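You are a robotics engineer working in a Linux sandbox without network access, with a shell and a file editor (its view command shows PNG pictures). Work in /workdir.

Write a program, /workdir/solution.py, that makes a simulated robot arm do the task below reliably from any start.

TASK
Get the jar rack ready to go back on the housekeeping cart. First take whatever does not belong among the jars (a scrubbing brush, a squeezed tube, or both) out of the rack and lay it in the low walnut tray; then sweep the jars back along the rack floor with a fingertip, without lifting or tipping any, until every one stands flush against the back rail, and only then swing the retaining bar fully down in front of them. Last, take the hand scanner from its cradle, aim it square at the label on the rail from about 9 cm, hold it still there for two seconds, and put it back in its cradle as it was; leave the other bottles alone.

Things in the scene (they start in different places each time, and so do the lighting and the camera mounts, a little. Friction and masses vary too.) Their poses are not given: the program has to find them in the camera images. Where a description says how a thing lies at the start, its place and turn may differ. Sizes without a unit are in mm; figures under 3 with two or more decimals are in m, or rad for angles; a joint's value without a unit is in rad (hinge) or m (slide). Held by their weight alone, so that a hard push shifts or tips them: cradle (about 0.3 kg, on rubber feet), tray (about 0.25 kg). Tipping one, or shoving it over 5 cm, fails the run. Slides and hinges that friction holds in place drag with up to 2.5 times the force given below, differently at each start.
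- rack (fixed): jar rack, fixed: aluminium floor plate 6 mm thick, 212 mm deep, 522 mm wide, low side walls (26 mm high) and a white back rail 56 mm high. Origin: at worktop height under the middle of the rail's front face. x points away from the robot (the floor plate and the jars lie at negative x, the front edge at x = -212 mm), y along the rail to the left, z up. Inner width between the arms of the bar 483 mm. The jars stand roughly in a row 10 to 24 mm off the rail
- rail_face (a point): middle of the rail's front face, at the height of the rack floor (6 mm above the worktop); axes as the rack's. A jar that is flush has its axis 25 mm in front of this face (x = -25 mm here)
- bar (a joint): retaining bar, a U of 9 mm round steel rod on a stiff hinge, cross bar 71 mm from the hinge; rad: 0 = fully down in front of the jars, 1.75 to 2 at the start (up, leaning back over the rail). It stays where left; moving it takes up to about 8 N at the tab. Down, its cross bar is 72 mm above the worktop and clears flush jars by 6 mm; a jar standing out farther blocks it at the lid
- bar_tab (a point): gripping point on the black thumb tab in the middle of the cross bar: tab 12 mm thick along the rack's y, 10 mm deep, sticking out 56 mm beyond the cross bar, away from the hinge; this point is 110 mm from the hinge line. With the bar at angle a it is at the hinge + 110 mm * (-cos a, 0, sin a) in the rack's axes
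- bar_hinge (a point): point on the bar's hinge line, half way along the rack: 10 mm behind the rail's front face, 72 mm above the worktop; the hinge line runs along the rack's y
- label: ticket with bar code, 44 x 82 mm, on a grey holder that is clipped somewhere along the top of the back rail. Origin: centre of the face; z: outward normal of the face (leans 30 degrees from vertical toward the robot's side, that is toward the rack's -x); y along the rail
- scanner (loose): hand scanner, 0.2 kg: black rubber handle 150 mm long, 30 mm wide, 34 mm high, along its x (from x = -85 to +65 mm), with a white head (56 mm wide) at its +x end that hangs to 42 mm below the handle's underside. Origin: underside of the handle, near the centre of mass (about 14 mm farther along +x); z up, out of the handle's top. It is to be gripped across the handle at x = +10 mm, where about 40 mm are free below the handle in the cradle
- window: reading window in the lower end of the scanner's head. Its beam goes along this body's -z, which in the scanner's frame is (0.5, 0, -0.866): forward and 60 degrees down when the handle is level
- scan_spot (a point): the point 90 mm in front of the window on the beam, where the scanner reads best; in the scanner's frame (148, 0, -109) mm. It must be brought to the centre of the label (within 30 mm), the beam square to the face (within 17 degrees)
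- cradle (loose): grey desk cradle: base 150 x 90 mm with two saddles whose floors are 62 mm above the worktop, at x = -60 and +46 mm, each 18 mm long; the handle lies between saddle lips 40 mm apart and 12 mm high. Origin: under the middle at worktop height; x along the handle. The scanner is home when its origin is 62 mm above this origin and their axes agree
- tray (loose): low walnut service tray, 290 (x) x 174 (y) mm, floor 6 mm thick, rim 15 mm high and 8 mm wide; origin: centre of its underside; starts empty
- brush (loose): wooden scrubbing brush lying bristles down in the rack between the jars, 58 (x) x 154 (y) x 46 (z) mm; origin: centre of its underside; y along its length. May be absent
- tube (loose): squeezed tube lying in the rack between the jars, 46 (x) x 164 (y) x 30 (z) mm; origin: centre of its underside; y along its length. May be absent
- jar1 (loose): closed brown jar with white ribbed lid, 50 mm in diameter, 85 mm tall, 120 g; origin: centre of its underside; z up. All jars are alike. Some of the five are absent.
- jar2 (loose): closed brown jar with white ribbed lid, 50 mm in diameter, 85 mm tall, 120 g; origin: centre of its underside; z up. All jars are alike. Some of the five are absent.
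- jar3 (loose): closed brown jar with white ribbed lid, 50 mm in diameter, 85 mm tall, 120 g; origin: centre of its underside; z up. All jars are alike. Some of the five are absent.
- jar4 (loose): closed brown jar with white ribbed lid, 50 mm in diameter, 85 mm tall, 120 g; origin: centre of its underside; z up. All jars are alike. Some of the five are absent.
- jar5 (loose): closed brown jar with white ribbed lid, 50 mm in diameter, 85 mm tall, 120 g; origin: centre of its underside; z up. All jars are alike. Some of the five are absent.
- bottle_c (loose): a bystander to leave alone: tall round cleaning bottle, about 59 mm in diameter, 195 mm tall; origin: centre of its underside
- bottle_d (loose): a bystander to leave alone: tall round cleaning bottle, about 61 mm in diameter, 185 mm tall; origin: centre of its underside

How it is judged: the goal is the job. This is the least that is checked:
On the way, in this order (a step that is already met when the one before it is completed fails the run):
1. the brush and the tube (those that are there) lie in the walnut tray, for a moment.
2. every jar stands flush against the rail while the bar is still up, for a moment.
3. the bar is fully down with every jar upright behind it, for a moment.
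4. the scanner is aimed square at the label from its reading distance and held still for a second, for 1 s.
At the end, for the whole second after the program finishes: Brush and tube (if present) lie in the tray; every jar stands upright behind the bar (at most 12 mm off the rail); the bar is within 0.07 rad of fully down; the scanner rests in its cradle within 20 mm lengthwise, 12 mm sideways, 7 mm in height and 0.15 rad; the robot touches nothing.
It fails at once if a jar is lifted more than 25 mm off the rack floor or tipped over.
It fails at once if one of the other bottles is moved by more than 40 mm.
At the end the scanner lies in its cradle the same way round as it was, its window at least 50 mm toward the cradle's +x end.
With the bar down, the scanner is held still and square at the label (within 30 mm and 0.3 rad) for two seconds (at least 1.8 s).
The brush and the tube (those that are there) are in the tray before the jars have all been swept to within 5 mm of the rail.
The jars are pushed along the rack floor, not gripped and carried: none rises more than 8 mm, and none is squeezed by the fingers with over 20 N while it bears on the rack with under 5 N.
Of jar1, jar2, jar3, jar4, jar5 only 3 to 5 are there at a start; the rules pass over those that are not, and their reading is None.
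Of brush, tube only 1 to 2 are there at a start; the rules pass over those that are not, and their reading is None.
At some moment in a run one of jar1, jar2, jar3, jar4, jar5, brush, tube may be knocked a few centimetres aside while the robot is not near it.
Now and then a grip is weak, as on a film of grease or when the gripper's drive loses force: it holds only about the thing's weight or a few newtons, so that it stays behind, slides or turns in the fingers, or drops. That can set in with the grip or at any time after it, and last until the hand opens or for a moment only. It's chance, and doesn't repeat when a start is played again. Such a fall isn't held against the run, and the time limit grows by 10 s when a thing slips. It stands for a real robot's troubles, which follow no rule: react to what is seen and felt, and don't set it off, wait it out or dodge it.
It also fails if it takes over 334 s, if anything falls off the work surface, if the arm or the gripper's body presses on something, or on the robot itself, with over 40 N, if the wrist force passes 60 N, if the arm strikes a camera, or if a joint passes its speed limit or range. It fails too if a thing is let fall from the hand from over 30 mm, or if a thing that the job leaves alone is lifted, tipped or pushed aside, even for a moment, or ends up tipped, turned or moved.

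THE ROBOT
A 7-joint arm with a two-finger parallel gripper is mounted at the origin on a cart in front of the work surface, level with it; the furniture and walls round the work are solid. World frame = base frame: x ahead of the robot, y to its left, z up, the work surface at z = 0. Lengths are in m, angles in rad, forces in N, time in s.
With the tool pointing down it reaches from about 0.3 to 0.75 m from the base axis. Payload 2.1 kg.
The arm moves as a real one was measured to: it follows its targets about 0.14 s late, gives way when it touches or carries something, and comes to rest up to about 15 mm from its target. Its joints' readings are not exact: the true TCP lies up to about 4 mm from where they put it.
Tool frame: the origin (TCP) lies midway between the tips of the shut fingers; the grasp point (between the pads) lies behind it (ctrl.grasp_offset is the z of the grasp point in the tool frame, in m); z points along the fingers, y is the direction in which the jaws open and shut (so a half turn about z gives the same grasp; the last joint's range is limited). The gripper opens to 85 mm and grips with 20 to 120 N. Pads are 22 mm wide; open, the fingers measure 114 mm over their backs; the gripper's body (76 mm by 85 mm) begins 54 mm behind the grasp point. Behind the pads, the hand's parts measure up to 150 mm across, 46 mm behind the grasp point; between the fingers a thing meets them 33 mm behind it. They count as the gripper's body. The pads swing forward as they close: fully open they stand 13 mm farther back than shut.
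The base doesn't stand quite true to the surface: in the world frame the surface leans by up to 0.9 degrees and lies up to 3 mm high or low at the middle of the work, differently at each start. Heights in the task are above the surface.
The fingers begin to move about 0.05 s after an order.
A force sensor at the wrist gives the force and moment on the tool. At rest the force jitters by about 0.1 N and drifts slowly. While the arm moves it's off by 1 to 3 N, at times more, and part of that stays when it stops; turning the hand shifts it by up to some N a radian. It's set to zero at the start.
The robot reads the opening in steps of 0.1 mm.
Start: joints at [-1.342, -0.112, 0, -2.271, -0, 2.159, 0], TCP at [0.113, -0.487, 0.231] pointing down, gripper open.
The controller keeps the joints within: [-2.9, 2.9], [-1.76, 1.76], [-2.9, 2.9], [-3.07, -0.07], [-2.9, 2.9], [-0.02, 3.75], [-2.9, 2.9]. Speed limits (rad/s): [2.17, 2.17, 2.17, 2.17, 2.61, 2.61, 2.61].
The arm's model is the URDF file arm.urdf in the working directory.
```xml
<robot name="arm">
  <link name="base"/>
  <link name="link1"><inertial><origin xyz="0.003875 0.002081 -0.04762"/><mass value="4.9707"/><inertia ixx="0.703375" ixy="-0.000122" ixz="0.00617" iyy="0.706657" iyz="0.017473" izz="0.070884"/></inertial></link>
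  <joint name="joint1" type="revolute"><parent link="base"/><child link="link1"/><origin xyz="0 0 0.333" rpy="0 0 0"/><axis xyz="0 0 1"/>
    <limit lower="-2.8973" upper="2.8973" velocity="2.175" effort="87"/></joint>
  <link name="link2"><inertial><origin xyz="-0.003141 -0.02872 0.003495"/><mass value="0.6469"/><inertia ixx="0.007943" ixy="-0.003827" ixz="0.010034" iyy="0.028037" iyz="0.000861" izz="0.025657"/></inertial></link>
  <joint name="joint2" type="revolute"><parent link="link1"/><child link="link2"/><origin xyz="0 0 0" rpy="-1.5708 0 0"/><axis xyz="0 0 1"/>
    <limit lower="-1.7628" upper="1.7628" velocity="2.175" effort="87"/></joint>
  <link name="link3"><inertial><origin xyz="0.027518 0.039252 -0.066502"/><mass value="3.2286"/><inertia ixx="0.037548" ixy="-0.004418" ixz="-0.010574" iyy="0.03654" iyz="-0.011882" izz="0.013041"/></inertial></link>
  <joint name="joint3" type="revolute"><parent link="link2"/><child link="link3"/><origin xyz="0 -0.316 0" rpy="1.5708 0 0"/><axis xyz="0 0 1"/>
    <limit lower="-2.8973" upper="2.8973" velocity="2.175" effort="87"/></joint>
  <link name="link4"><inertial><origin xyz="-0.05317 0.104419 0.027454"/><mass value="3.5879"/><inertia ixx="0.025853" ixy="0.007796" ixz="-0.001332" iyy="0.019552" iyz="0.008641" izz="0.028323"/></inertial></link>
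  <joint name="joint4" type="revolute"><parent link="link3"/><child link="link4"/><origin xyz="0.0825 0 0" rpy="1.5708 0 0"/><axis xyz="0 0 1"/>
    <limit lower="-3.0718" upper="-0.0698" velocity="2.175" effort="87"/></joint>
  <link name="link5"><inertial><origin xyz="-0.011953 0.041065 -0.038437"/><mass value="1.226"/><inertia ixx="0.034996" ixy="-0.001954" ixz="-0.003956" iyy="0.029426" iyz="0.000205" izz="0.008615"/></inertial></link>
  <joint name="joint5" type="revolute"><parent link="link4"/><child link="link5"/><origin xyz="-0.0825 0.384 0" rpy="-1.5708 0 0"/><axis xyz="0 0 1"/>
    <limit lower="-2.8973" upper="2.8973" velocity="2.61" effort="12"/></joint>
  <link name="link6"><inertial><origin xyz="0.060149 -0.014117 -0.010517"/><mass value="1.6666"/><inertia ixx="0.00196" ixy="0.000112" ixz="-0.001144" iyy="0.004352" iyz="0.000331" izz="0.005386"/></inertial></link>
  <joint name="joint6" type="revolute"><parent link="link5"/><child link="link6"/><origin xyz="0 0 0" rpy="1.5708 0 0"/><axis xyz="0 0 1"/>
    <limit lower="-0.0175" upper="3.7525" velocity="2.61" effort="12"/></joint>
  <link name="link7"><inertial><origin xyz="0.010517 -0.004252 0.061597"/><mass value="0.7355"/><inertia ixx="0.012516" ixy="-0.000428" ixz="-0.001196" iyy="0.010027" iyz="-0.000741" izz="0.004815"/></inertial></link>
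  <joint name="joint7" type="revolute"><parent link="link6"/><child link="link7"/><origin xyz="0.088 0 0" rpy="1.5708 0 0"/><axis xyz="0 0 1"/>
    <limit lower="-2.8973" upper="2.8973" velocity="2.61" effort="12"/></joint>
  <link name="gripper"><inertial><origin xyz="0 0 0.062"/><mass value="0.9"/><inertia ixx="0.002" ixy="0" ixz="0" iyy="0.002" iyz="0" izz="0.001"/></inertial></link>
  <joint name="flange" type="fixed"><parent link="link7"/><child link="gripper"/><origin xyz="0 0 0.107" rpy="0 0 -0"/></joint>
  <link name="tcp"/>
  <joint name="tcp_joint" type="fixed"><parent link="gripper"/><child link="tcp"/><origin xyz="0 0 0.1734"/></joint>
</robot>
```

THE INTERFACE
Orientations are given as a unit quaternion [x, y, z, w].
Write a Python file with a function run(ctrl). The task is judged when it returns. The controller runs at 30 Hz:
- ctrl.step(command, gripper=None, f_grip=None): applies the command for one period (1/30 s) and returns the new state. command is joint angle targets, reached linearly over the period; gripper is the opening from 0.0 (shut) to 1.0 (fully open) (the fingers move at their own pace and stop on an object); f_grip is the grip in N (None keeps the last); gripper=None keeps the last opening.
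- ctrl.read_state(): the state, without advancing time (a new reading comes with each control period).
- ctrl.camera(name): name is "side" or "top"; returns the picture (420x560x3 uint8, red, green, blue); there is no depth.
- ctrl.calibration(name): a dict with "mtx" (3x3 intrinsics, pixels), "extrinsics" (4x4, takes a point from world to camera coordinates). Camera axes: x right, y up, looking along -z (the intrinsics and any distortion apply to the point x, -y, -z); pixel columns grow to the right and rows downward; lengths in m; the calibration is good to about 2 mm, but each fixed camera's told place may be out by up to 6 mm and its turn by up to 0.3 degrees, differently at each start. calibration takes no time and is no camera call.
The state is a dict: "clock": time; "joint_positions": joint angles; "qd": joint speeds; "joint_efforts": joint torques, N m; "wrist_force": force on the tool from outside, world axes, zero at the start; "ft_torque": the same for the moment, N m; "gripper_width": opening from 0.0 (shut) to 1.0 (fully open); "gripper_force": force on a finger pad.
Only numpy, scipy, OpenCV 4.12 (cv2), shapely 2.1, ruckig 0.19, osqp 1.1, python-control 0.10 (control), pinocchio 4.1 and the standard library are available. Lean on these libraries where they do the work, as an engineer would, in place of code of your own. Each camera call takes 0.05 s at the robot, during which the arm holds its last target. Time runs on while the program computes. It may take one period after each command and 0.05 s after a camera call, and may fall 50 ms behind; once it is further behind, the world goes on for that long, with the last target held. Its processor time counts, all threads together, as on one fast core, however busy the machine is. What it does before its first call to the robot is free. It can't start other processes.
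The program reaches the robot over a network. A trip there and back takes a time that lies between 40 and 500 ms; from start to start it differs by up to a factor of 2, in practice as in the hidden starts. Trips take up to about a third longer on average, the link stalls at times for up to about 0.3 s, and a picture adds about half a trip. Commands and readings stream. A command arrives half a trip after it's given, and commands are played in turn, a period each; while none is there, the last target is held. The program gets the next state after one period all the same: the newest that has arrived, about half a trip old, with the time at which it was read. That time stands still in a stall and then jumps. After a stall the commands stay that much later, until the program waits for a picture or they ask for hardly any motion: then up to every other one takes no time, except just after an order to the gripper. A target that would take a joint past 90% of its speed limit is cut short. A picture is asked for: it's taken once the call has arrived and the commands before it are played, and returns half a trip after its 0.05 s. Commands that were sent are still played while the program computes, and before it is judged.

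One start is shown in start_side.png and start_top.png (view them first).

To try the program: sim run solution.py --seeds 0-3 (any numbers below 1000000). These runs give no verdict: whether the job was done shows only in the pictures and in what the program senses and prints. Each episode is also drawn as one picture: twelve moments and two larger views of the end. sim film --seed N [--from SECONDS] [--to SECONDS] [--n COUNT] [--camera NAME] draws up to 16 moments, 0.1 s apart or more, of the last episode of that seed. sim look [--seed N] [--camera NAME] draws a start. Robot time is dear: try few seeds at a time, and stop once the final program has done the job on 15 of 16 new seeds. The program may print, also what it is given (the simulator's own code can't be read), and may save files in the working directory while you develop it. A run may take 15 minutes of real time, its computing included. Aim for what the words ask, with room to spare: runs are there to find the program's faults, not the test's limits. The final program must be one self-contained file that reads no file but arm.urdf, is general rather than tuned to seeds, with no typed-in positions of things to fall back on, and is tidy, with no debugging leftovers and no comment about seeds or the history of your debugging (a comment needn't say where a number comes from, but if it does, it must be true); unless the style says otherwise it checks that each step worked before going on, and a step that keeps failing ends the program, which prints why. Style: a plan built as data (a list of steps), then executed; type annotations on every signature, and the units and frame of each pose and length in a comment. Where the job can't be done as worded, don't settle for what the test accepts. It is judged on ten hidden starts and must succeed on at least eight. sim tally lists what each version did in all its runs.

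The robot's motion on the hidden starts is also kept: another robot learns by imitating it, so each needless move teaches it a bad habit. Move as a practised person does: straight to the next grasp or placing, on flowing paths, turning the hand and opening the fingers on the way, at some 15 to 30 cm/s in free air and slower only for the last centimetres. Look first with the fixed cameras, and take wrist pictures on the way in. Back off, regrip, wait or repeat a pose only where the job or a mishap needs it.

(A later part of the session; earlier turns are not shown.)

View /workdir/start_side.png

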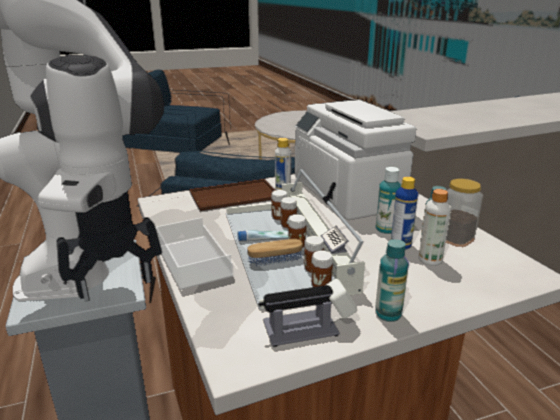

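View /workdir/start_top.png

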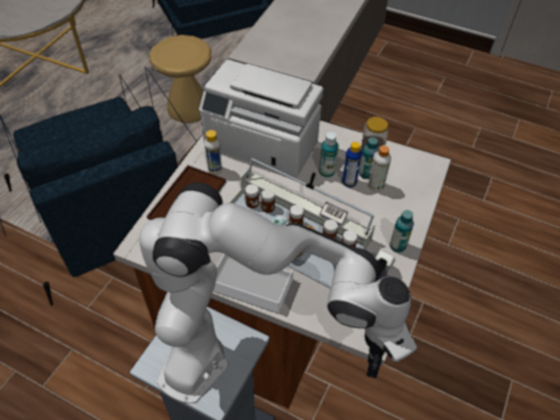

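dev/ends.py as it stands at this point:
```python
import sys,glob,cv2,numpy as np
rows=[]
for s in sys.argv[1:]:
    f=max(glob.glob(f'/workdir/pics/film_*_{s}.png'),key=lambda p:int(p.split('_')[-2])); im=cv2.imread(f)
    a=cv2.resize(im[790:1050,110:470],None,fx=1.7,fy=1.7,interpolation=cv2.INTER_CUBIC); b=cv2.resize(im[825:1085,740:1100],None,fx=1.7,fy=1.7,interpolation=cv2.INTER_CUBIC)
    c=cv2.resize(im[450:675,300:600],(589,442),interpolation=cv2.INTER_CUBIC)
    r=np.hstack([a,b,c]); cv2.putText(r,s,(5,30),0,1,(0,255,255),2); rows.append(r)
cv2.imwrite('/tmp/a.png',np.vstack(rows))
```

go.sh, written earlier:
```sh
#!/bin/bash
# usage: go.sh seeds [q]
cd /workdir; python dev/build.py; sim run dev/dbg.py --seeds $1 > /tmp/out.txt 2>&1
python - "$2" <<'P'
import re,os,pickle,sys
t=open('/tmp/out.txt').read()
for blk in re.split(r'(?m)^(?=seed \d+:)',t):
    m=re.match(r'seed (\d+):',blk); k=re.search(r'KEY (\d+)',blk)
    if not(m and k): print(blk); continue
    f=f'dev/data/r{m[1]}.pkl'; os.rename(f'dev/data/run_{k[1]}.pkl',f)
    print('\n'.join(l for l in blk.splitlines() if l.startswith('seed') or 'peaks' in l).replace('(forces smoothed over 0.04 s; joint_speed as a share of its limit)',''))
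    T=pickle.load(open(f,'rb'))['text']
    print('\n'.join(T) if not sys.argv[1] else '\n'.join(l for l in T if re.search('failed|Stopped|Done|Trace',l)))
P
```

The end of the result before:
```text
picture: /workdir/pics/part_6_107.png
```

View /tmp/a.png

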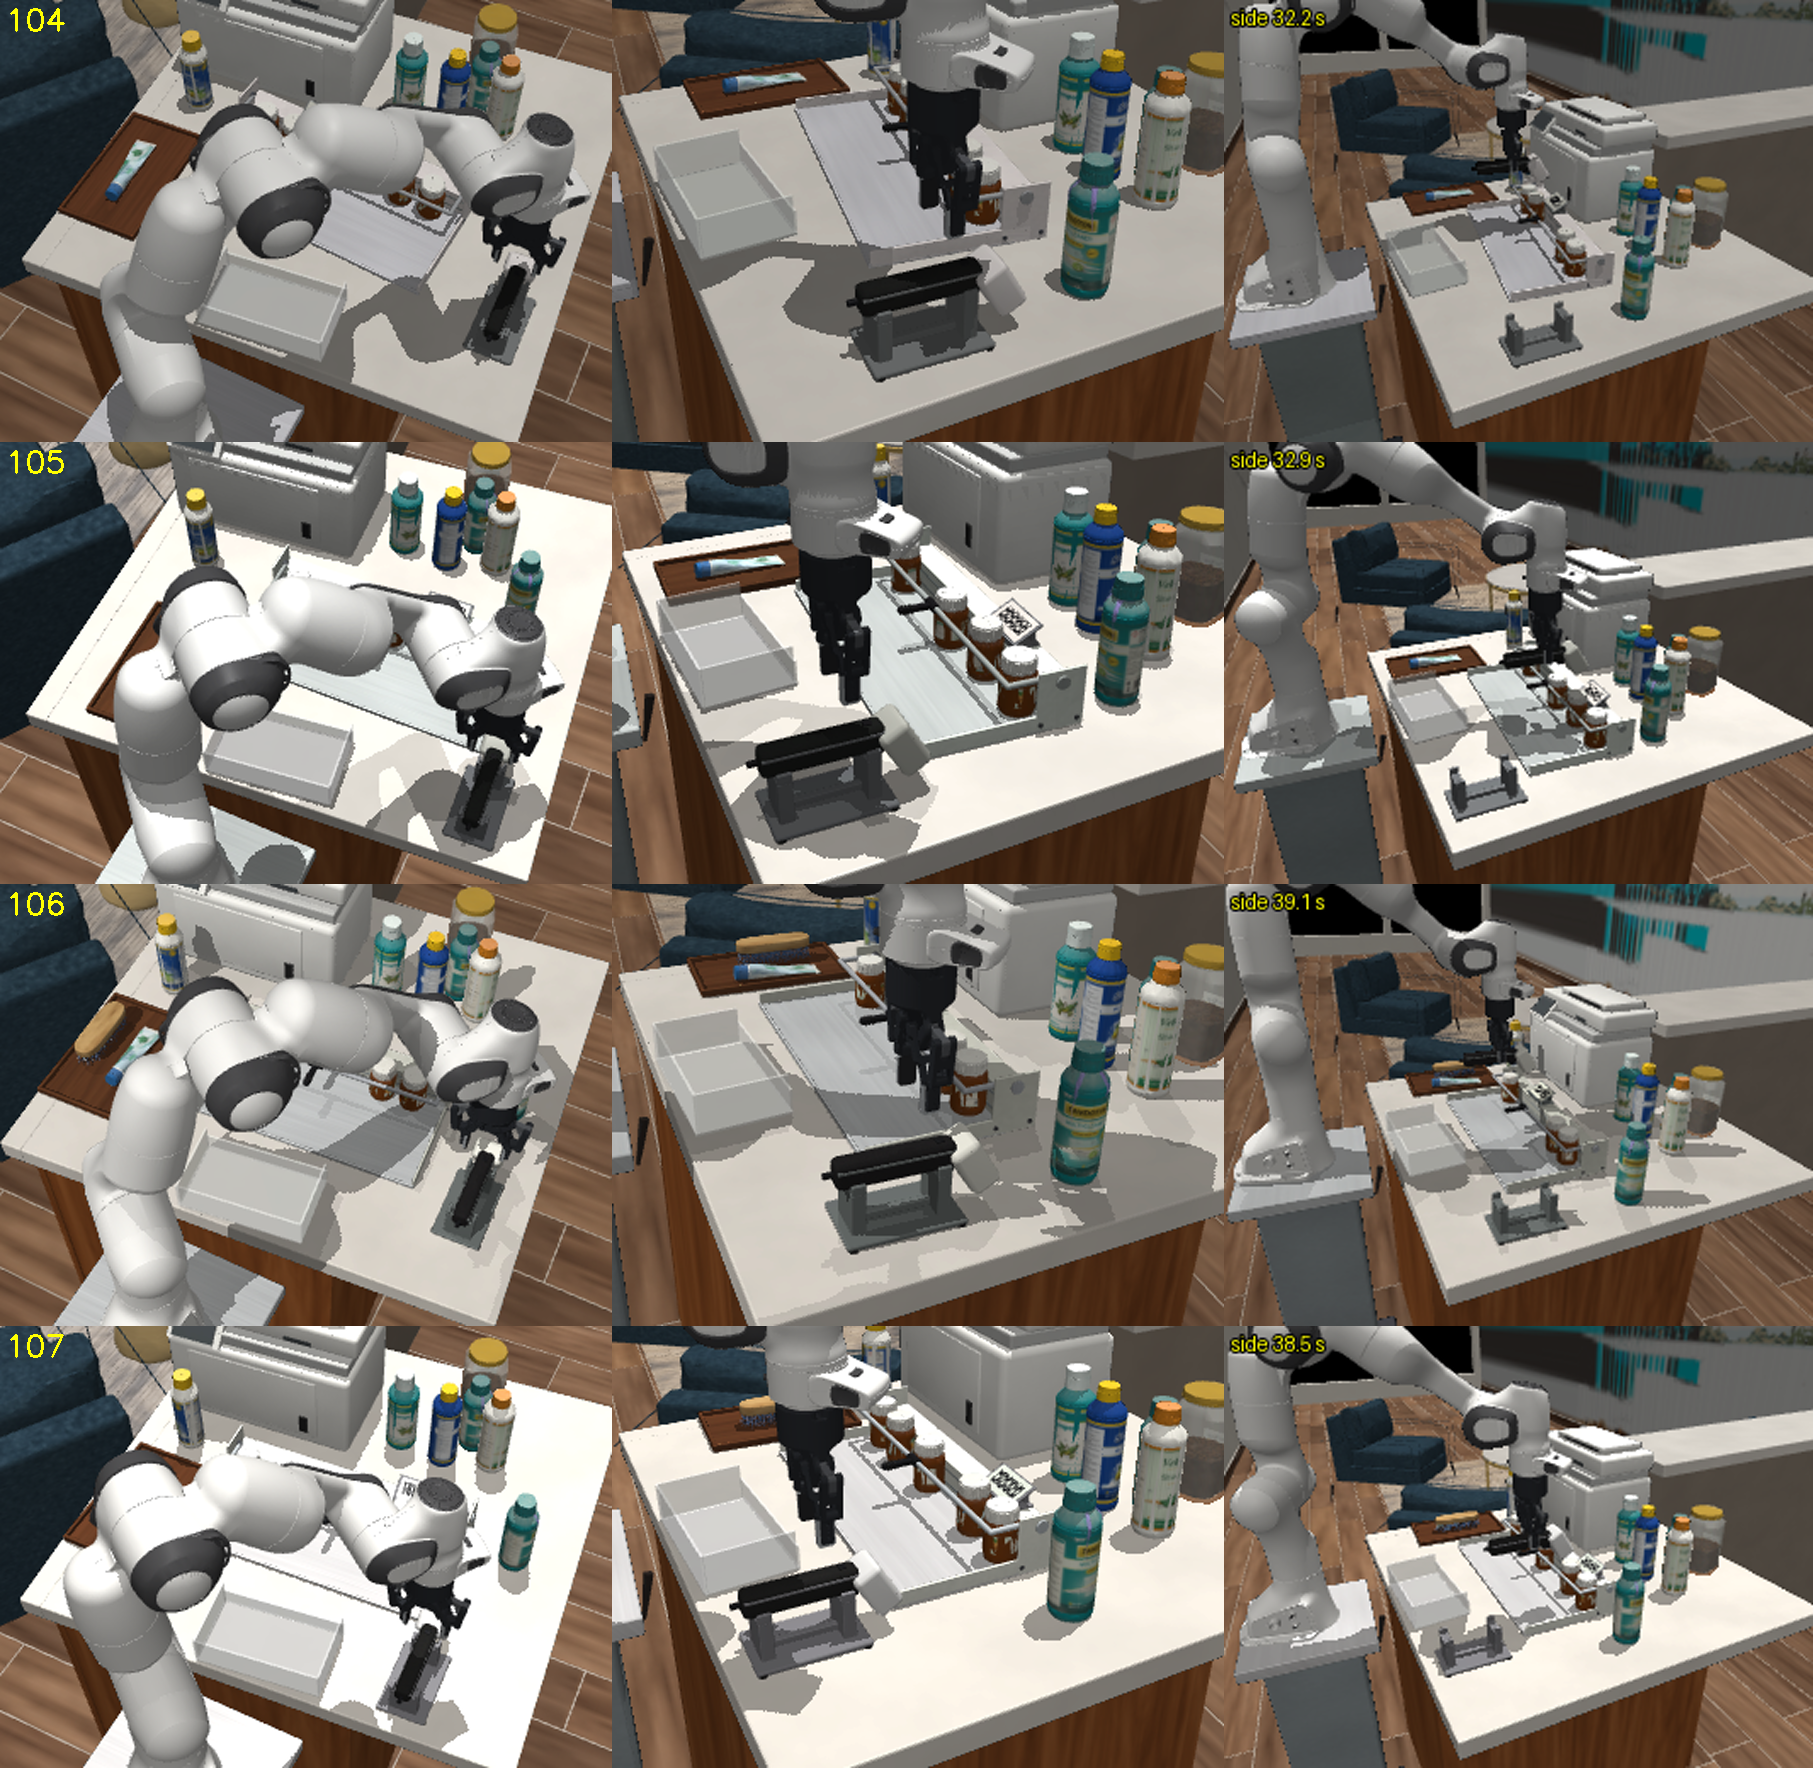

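```bash
cd /workdir; sim run solution.py --seeds 108-111 | sed 's/(forces.*limit)//'; python dev/ends.py 108 109 110 111
```

View /tmp/a.png

View /workdir/pics/part_6_107.png

```text
seed 108: ran (42.94 s, 1.86 s of it while the program computed)
  peaks : {'wrist_N': 19.68, 'joint_speed': 0.42}
  printed:
      0.0 s: find everything
      0.0 s: lay the tube in the tray
      9.4 s: sweep the jars to the rail
     23.3 s: swing the bar down
     29.6 s: take the scanner
     33.0 s: scan the label
     37.1 s: put the scanner back
     40.1 s: look the job over
    Done: rack cleared, jars flush, bar down, label scanned, scanner back in its cradle.
seed 109: ran (42.38 s, 1.63 s of it while the program computed)
  peaks : {'wrist_N': 19.4, 'joint_speed': 0.45}
  printed:
      0.0 s: find everything
      0.0 s: lay the tube in the tray
      9.6 s: sweep the jars to the rail
     22.1 s: swing the bar down
     27.7 s: take the scanner
     31.2 s: scan the label
     36.1 s: put the scanner back
     39.6 s: look the job over
    Done: rack cleared, jars flush, bar down, label scanned, scanner back in its cradle.
seed 110: ran (67.02 s, 2.03 s of it while the program computed)
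  peaks : {'wrist_N': 17.68, 'joint_speed': 0.48}
  printed:
      0.0 s: find everything
      0.0 s: lay the tube in the tray
      9.2 s: lay the brush in the tray
     17.5 s: sweep the jars to the rail
     30.8 s: swing the bar down
     34.1 s: sweep the jars to the rail
     37.9 s: swing the bar down
     41.0 s: sweep the jars to the rail
     45.0 s: swing the bar down
     48.1 s: sweep the jars to the rail
     52.0 s: swing the bar down
     55.0 s: sweep the jars to the rail
     59.0 s: swing the bar down
     62.0 s: sweep the jars to the rail
    Stopped: could not swing the bar down: it does not stay done.
seed 111: ran (42.87 s, 1.88 s of it while the program computed)
  peaks : {'wrist_N': 22.15, 'joint_speed': 0.46}
  printed:
      0.0 s: find everything
      0.0 s: lay the brush in the tray
      9.3 s: sweep the jars to the rail
     23.9 s: swing the bar down
     29.8 s: take the scanner
     33.1 s: scan the label
     37.3 s: put the scanner back
     40.1 s: look the job over
    Done: rack cleared, jars flush, bar down, label scanned, scanner back in its cradle.
seed 108 drawn, picture: /workdir/pics/film_58_108.png
seed 109 drawn, picture: /workdir/pics/film_58_109.png
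seed 110 drawn, picture: /workdir/pics/film_58_110.png
seed 111 drawn, picture: /workdir/pics/film_58_111.png
4 run
```

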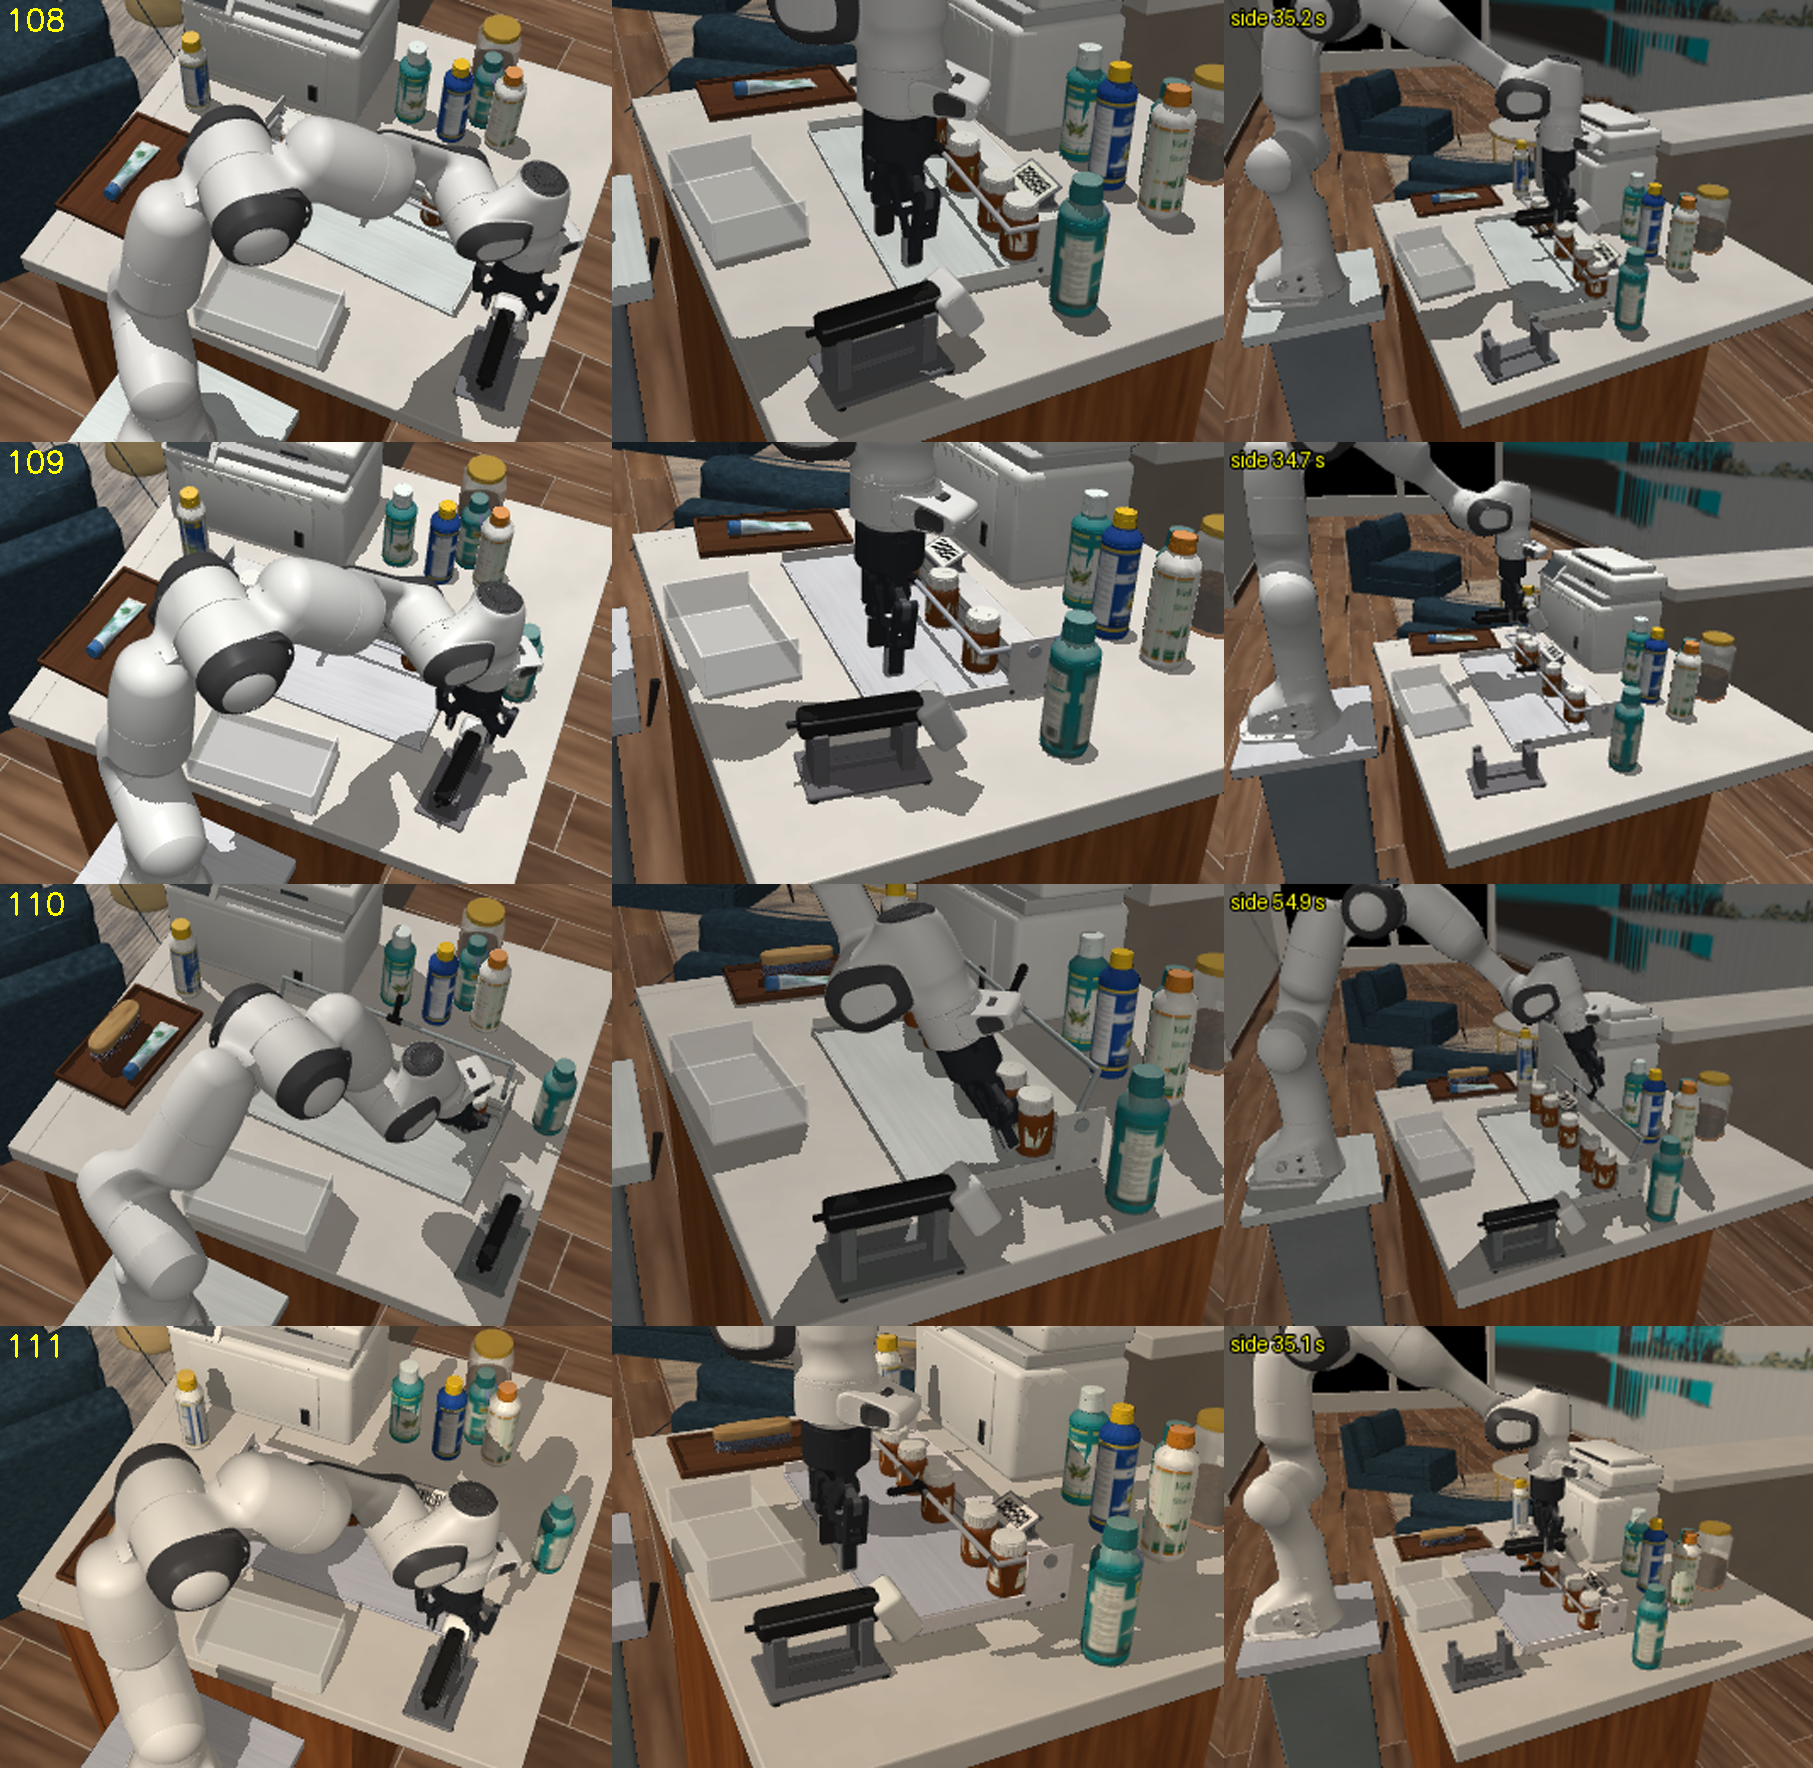

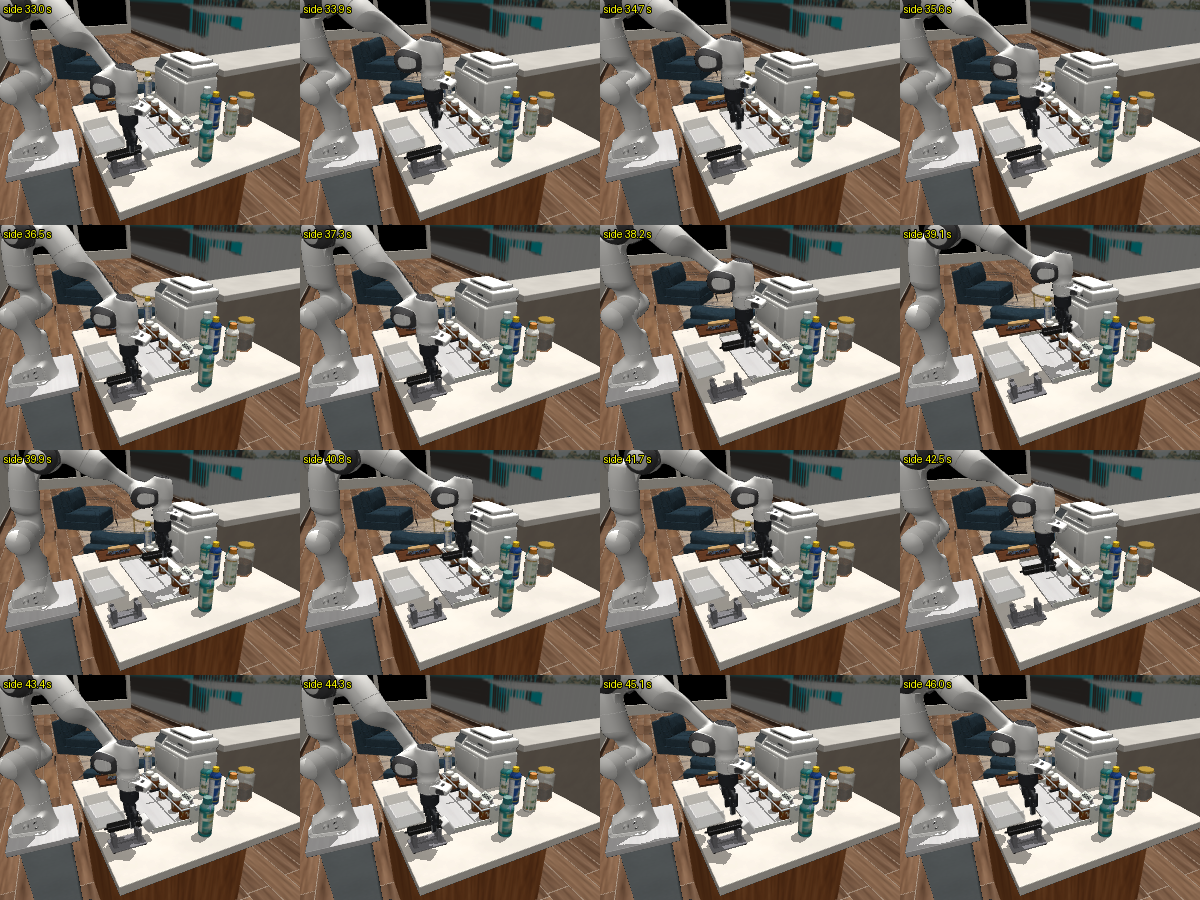

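```bash
cd /workdir; dev/go.sh 110 | cut -c1-900 | head -24; cd dev; python - <<'E'
import pickle,numpy as np,pinocchio as pin
r=pickle.load(open('data/r110.pkl','rb'))
for i,s in enumerate(r['scenes'][:13]):
    if 'rack' in s[2]: w=s[2]['rack'][0]; print(i,s[0],w[:3,3].round(4),pin.rpy.matrixToRpy(w[:3,:3]).round(4),[(s[2][n][2][:2,3]*1e3).round(1).tolist() for n in s[2] if n.startswith('jar') and s[2][n][1]])
E
```

```text

seed 110: ran (67.09 s, 1.86 s of it while the program computed)
  peaks : {'wrist_N': 16.54, 'joint_speed': 0.48}
seed 110 drawn, picture: /workdir/pics/film_59_110.png
  0.0 s: find everything
        rack 0.864 0.469 | brush 0.721 | jar 0.729 | jar 0.715 | jar 0.682 | jar 0.697 | jar 0.560 | tube 0.670 | tray 0.404 | scanner 0.904
  0.0 s: lay the tube in the tray
        laid [ 0.0011  0.0008 -0.0018] [-1.3489 -0.9194  4.2793] 0.034 | check tube 0.570 0.000 | check brush 1.020 0.000 | check jar0 0.902 0.000 | check jar1 0.834 0.000 | check jar2 0.729 0.000 | check jar3 0.849 0.000 | check jar4 0.650 0.000
  9.1 s: lay the brush in the tray
        laid [ 0.0011  0.0008 -0.0031] [-0.8219 -0.9489  4.6853] 0.052 | check tube 0.657 0.000 | check brush 0.522 0.000 | jar 0.909 | jar 0.845 | jar 0.843 | jar 0.820 | jar 0.630 | label 0.628 0.126
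 17.4 s: sweep the jars to the rail
        push 0.049 0.215 True 0.003 [-6.1449 -0.4994  5.8797] | check jar0 0.927 0.000 | check jar1 0.827 0.000 | check jar2 0.875 0.000 | check jar4 0.511 0.000 | push 0.013 0.133 True 0.001 [-5.3093  0.5617  4.7011] | check jar0 0.927 0.000 | check jar2 0.878 0.000 | check jar4 0.520 0.000 | push 0.021 0.004 True -0.002 [-4.7165  0.5699  3.7806] | check jar2 0.874 0.000 | check jar4 0.503 0.000 | push 0.030 -0.125 True -0.003 [-5.0348  0.7413  3.0398] | check jar2 0.814 0.000 | push 0.060 -0.195 True -0.005 [-5.444   1.9181  4.7195]
 30.8 s: swing the bar down
        check jar0 0.830 0.000 | check jar1 0.850 0.000 | check jar2 0.617 0.000 | check jar3 0.470 0.000 | check jar4 0.428 0.430 | gaps [ 2.5 -0.3  6.7 -3.1  5. ]
 34.0 s: sweep the jars to the rail
        push 0.007 -0.198 True -0.005 [-5.7741  2.3531  5.8164] | push 0.005 -0.124 True -0.003 [-5.9055  0.793   4.9782]
 37.8 s: swing the bar down
        check jar0 0.842 0.000 | check jar1 0.846 0.000 | check jar2 0.612 0.000 | check jar3 0.469 0.000 | check jar4 0.441 0.433 | gaps [ 2.5 -0.3  6.8 -3.1  5. ]
 40.9 s: sweep the jars to the rail
        push 0.007 -0.198 True -0.005 [-6.8801  1.3685  5.4694] | push 0.005 -0.124 True -0.003 [-4.6686  0.3961  3.9019]
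 44.9 s: swing the bar down
        check jar0 0.837 0.000 | check jar1 0.849 0.000 | check jar2 0.617 0.000 | check jar3 0.472 0.000 | check jar4 0.446 0.436 | gaps [ 2.5 -0.3  7.1 -2.9  5. ]
 48.0 s: sweep the jars to the rail
        push 0.007 -0.199 True -0.005 [-5.8445  1.1901  5.6309] | push 0.005 -0.124 True -0.003 [-5.9753  1.1469  4.8707]
1 2 [ 0.6709 -0.0985 -0.001 ] [-0.0003 -0.0063  0.0244] [[-46.3, 3.6], [-74.7, 214.8], [-37.6, 132.4], [-85.9, -193.5], [-55.3, -125.0]]
2 4 [ 6.691e-01 -9.870e-02 -2.000e-04] [-0.0017 -0.0113  0.0234] [[-45.8, 3.6], [-74.3, 215.0], [-37.2, 132.4], [-85.3, -193.2], [-54.6, -125.0]]
3 6 [ 0.6689 -0.0988  0.    ] [-0.0016 -0.0124  0.0235] [[-46.0, 3.8], [-37.2, 132.6], [-85.2, -193.0], [-74.2, 215.2], [-54.4, -124.8]]
4 7 [ 6.69e-01 -9.89e-02 -1.00e-04] [-0.0017 -0.0125  0.0234] [[-45.8, 3.6], [-37.6, 132.8], [-85.2, -193.6], [-25.0, 213.1], [-54.8, -125.2]]
5 8 [ 6.69e-01 -9.90e-02 -1.00e-04] [-0.0017 -0.0126  0.0233] [[-45.9, 3.6], [-25.0, 132.7], [-85.2, -193.6], [-25.0, 213.1], [-54.9, -125.2]]
6 9 [ 6.69e-01 -9.90e-02 -2.00e-04] [-0.0017 -0.0126  0.0234] [[-25.0, 3.5], [-25.0, 132.6], [-85.2, -193.7], [-25.0, 213.0], [-54.6, -125.4]]
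7 10 [ 6.689e-01 -9.900e-02 -3.000e-04] [-0.0016 -0.0125  0.0233] [[-25.0, 3.5], [-25.0, 132.6], [-85.0, -194.5], [-25.0, 213.0], [-25.0, -125.5]]
8 12 [ 6.69e-01 -9.87e-02 -4.00e-04] [-0.0014 -0.0127  0.0236] [[-27.5, 4.1], [-24.7, 132.7], [-31.7, -197.5], [-21.9, 217.1], [-30.0, -123.9]]
9 13 [ 6.69e-01 -9.88e-02 -4.00e-04] [-0.0014 -0.0127  0.0237] [[-27.5, 4.1], [-24.7, 132.7], [-25.0, -197.5], [-21.9, 217.1], [-30.0, -123.9]]
10 15 [ 6.691e-01 -9.870e-02 -5.000e-04] [-0.0012 -0.013   0.0238] [[-27.5, 4.0], [-24.7, 132.6], [-31.8, -198.0], [-21.9, 216.7], [-30.0, -124.1]]
11 16 [ 6.69e-01 -9.87e-02 -6.00e-04] [-0.0011 -0.0129  0.0239] [[-27.5, 4.0], [-24.7, 132.6], [-25.0, -198.0], [-21.9, 216.6], [-30.0, -124.2]]
12 18 [ 6.691e-01 -9.850e-02 -6.000e-04] [-0.0009 -0.0131  0.0241] [[-27.5, 4.0], [-24.7, 132.6], [-32.1, -198.7], [-22.1, 216.9], [-30.0, -124.1]]
```

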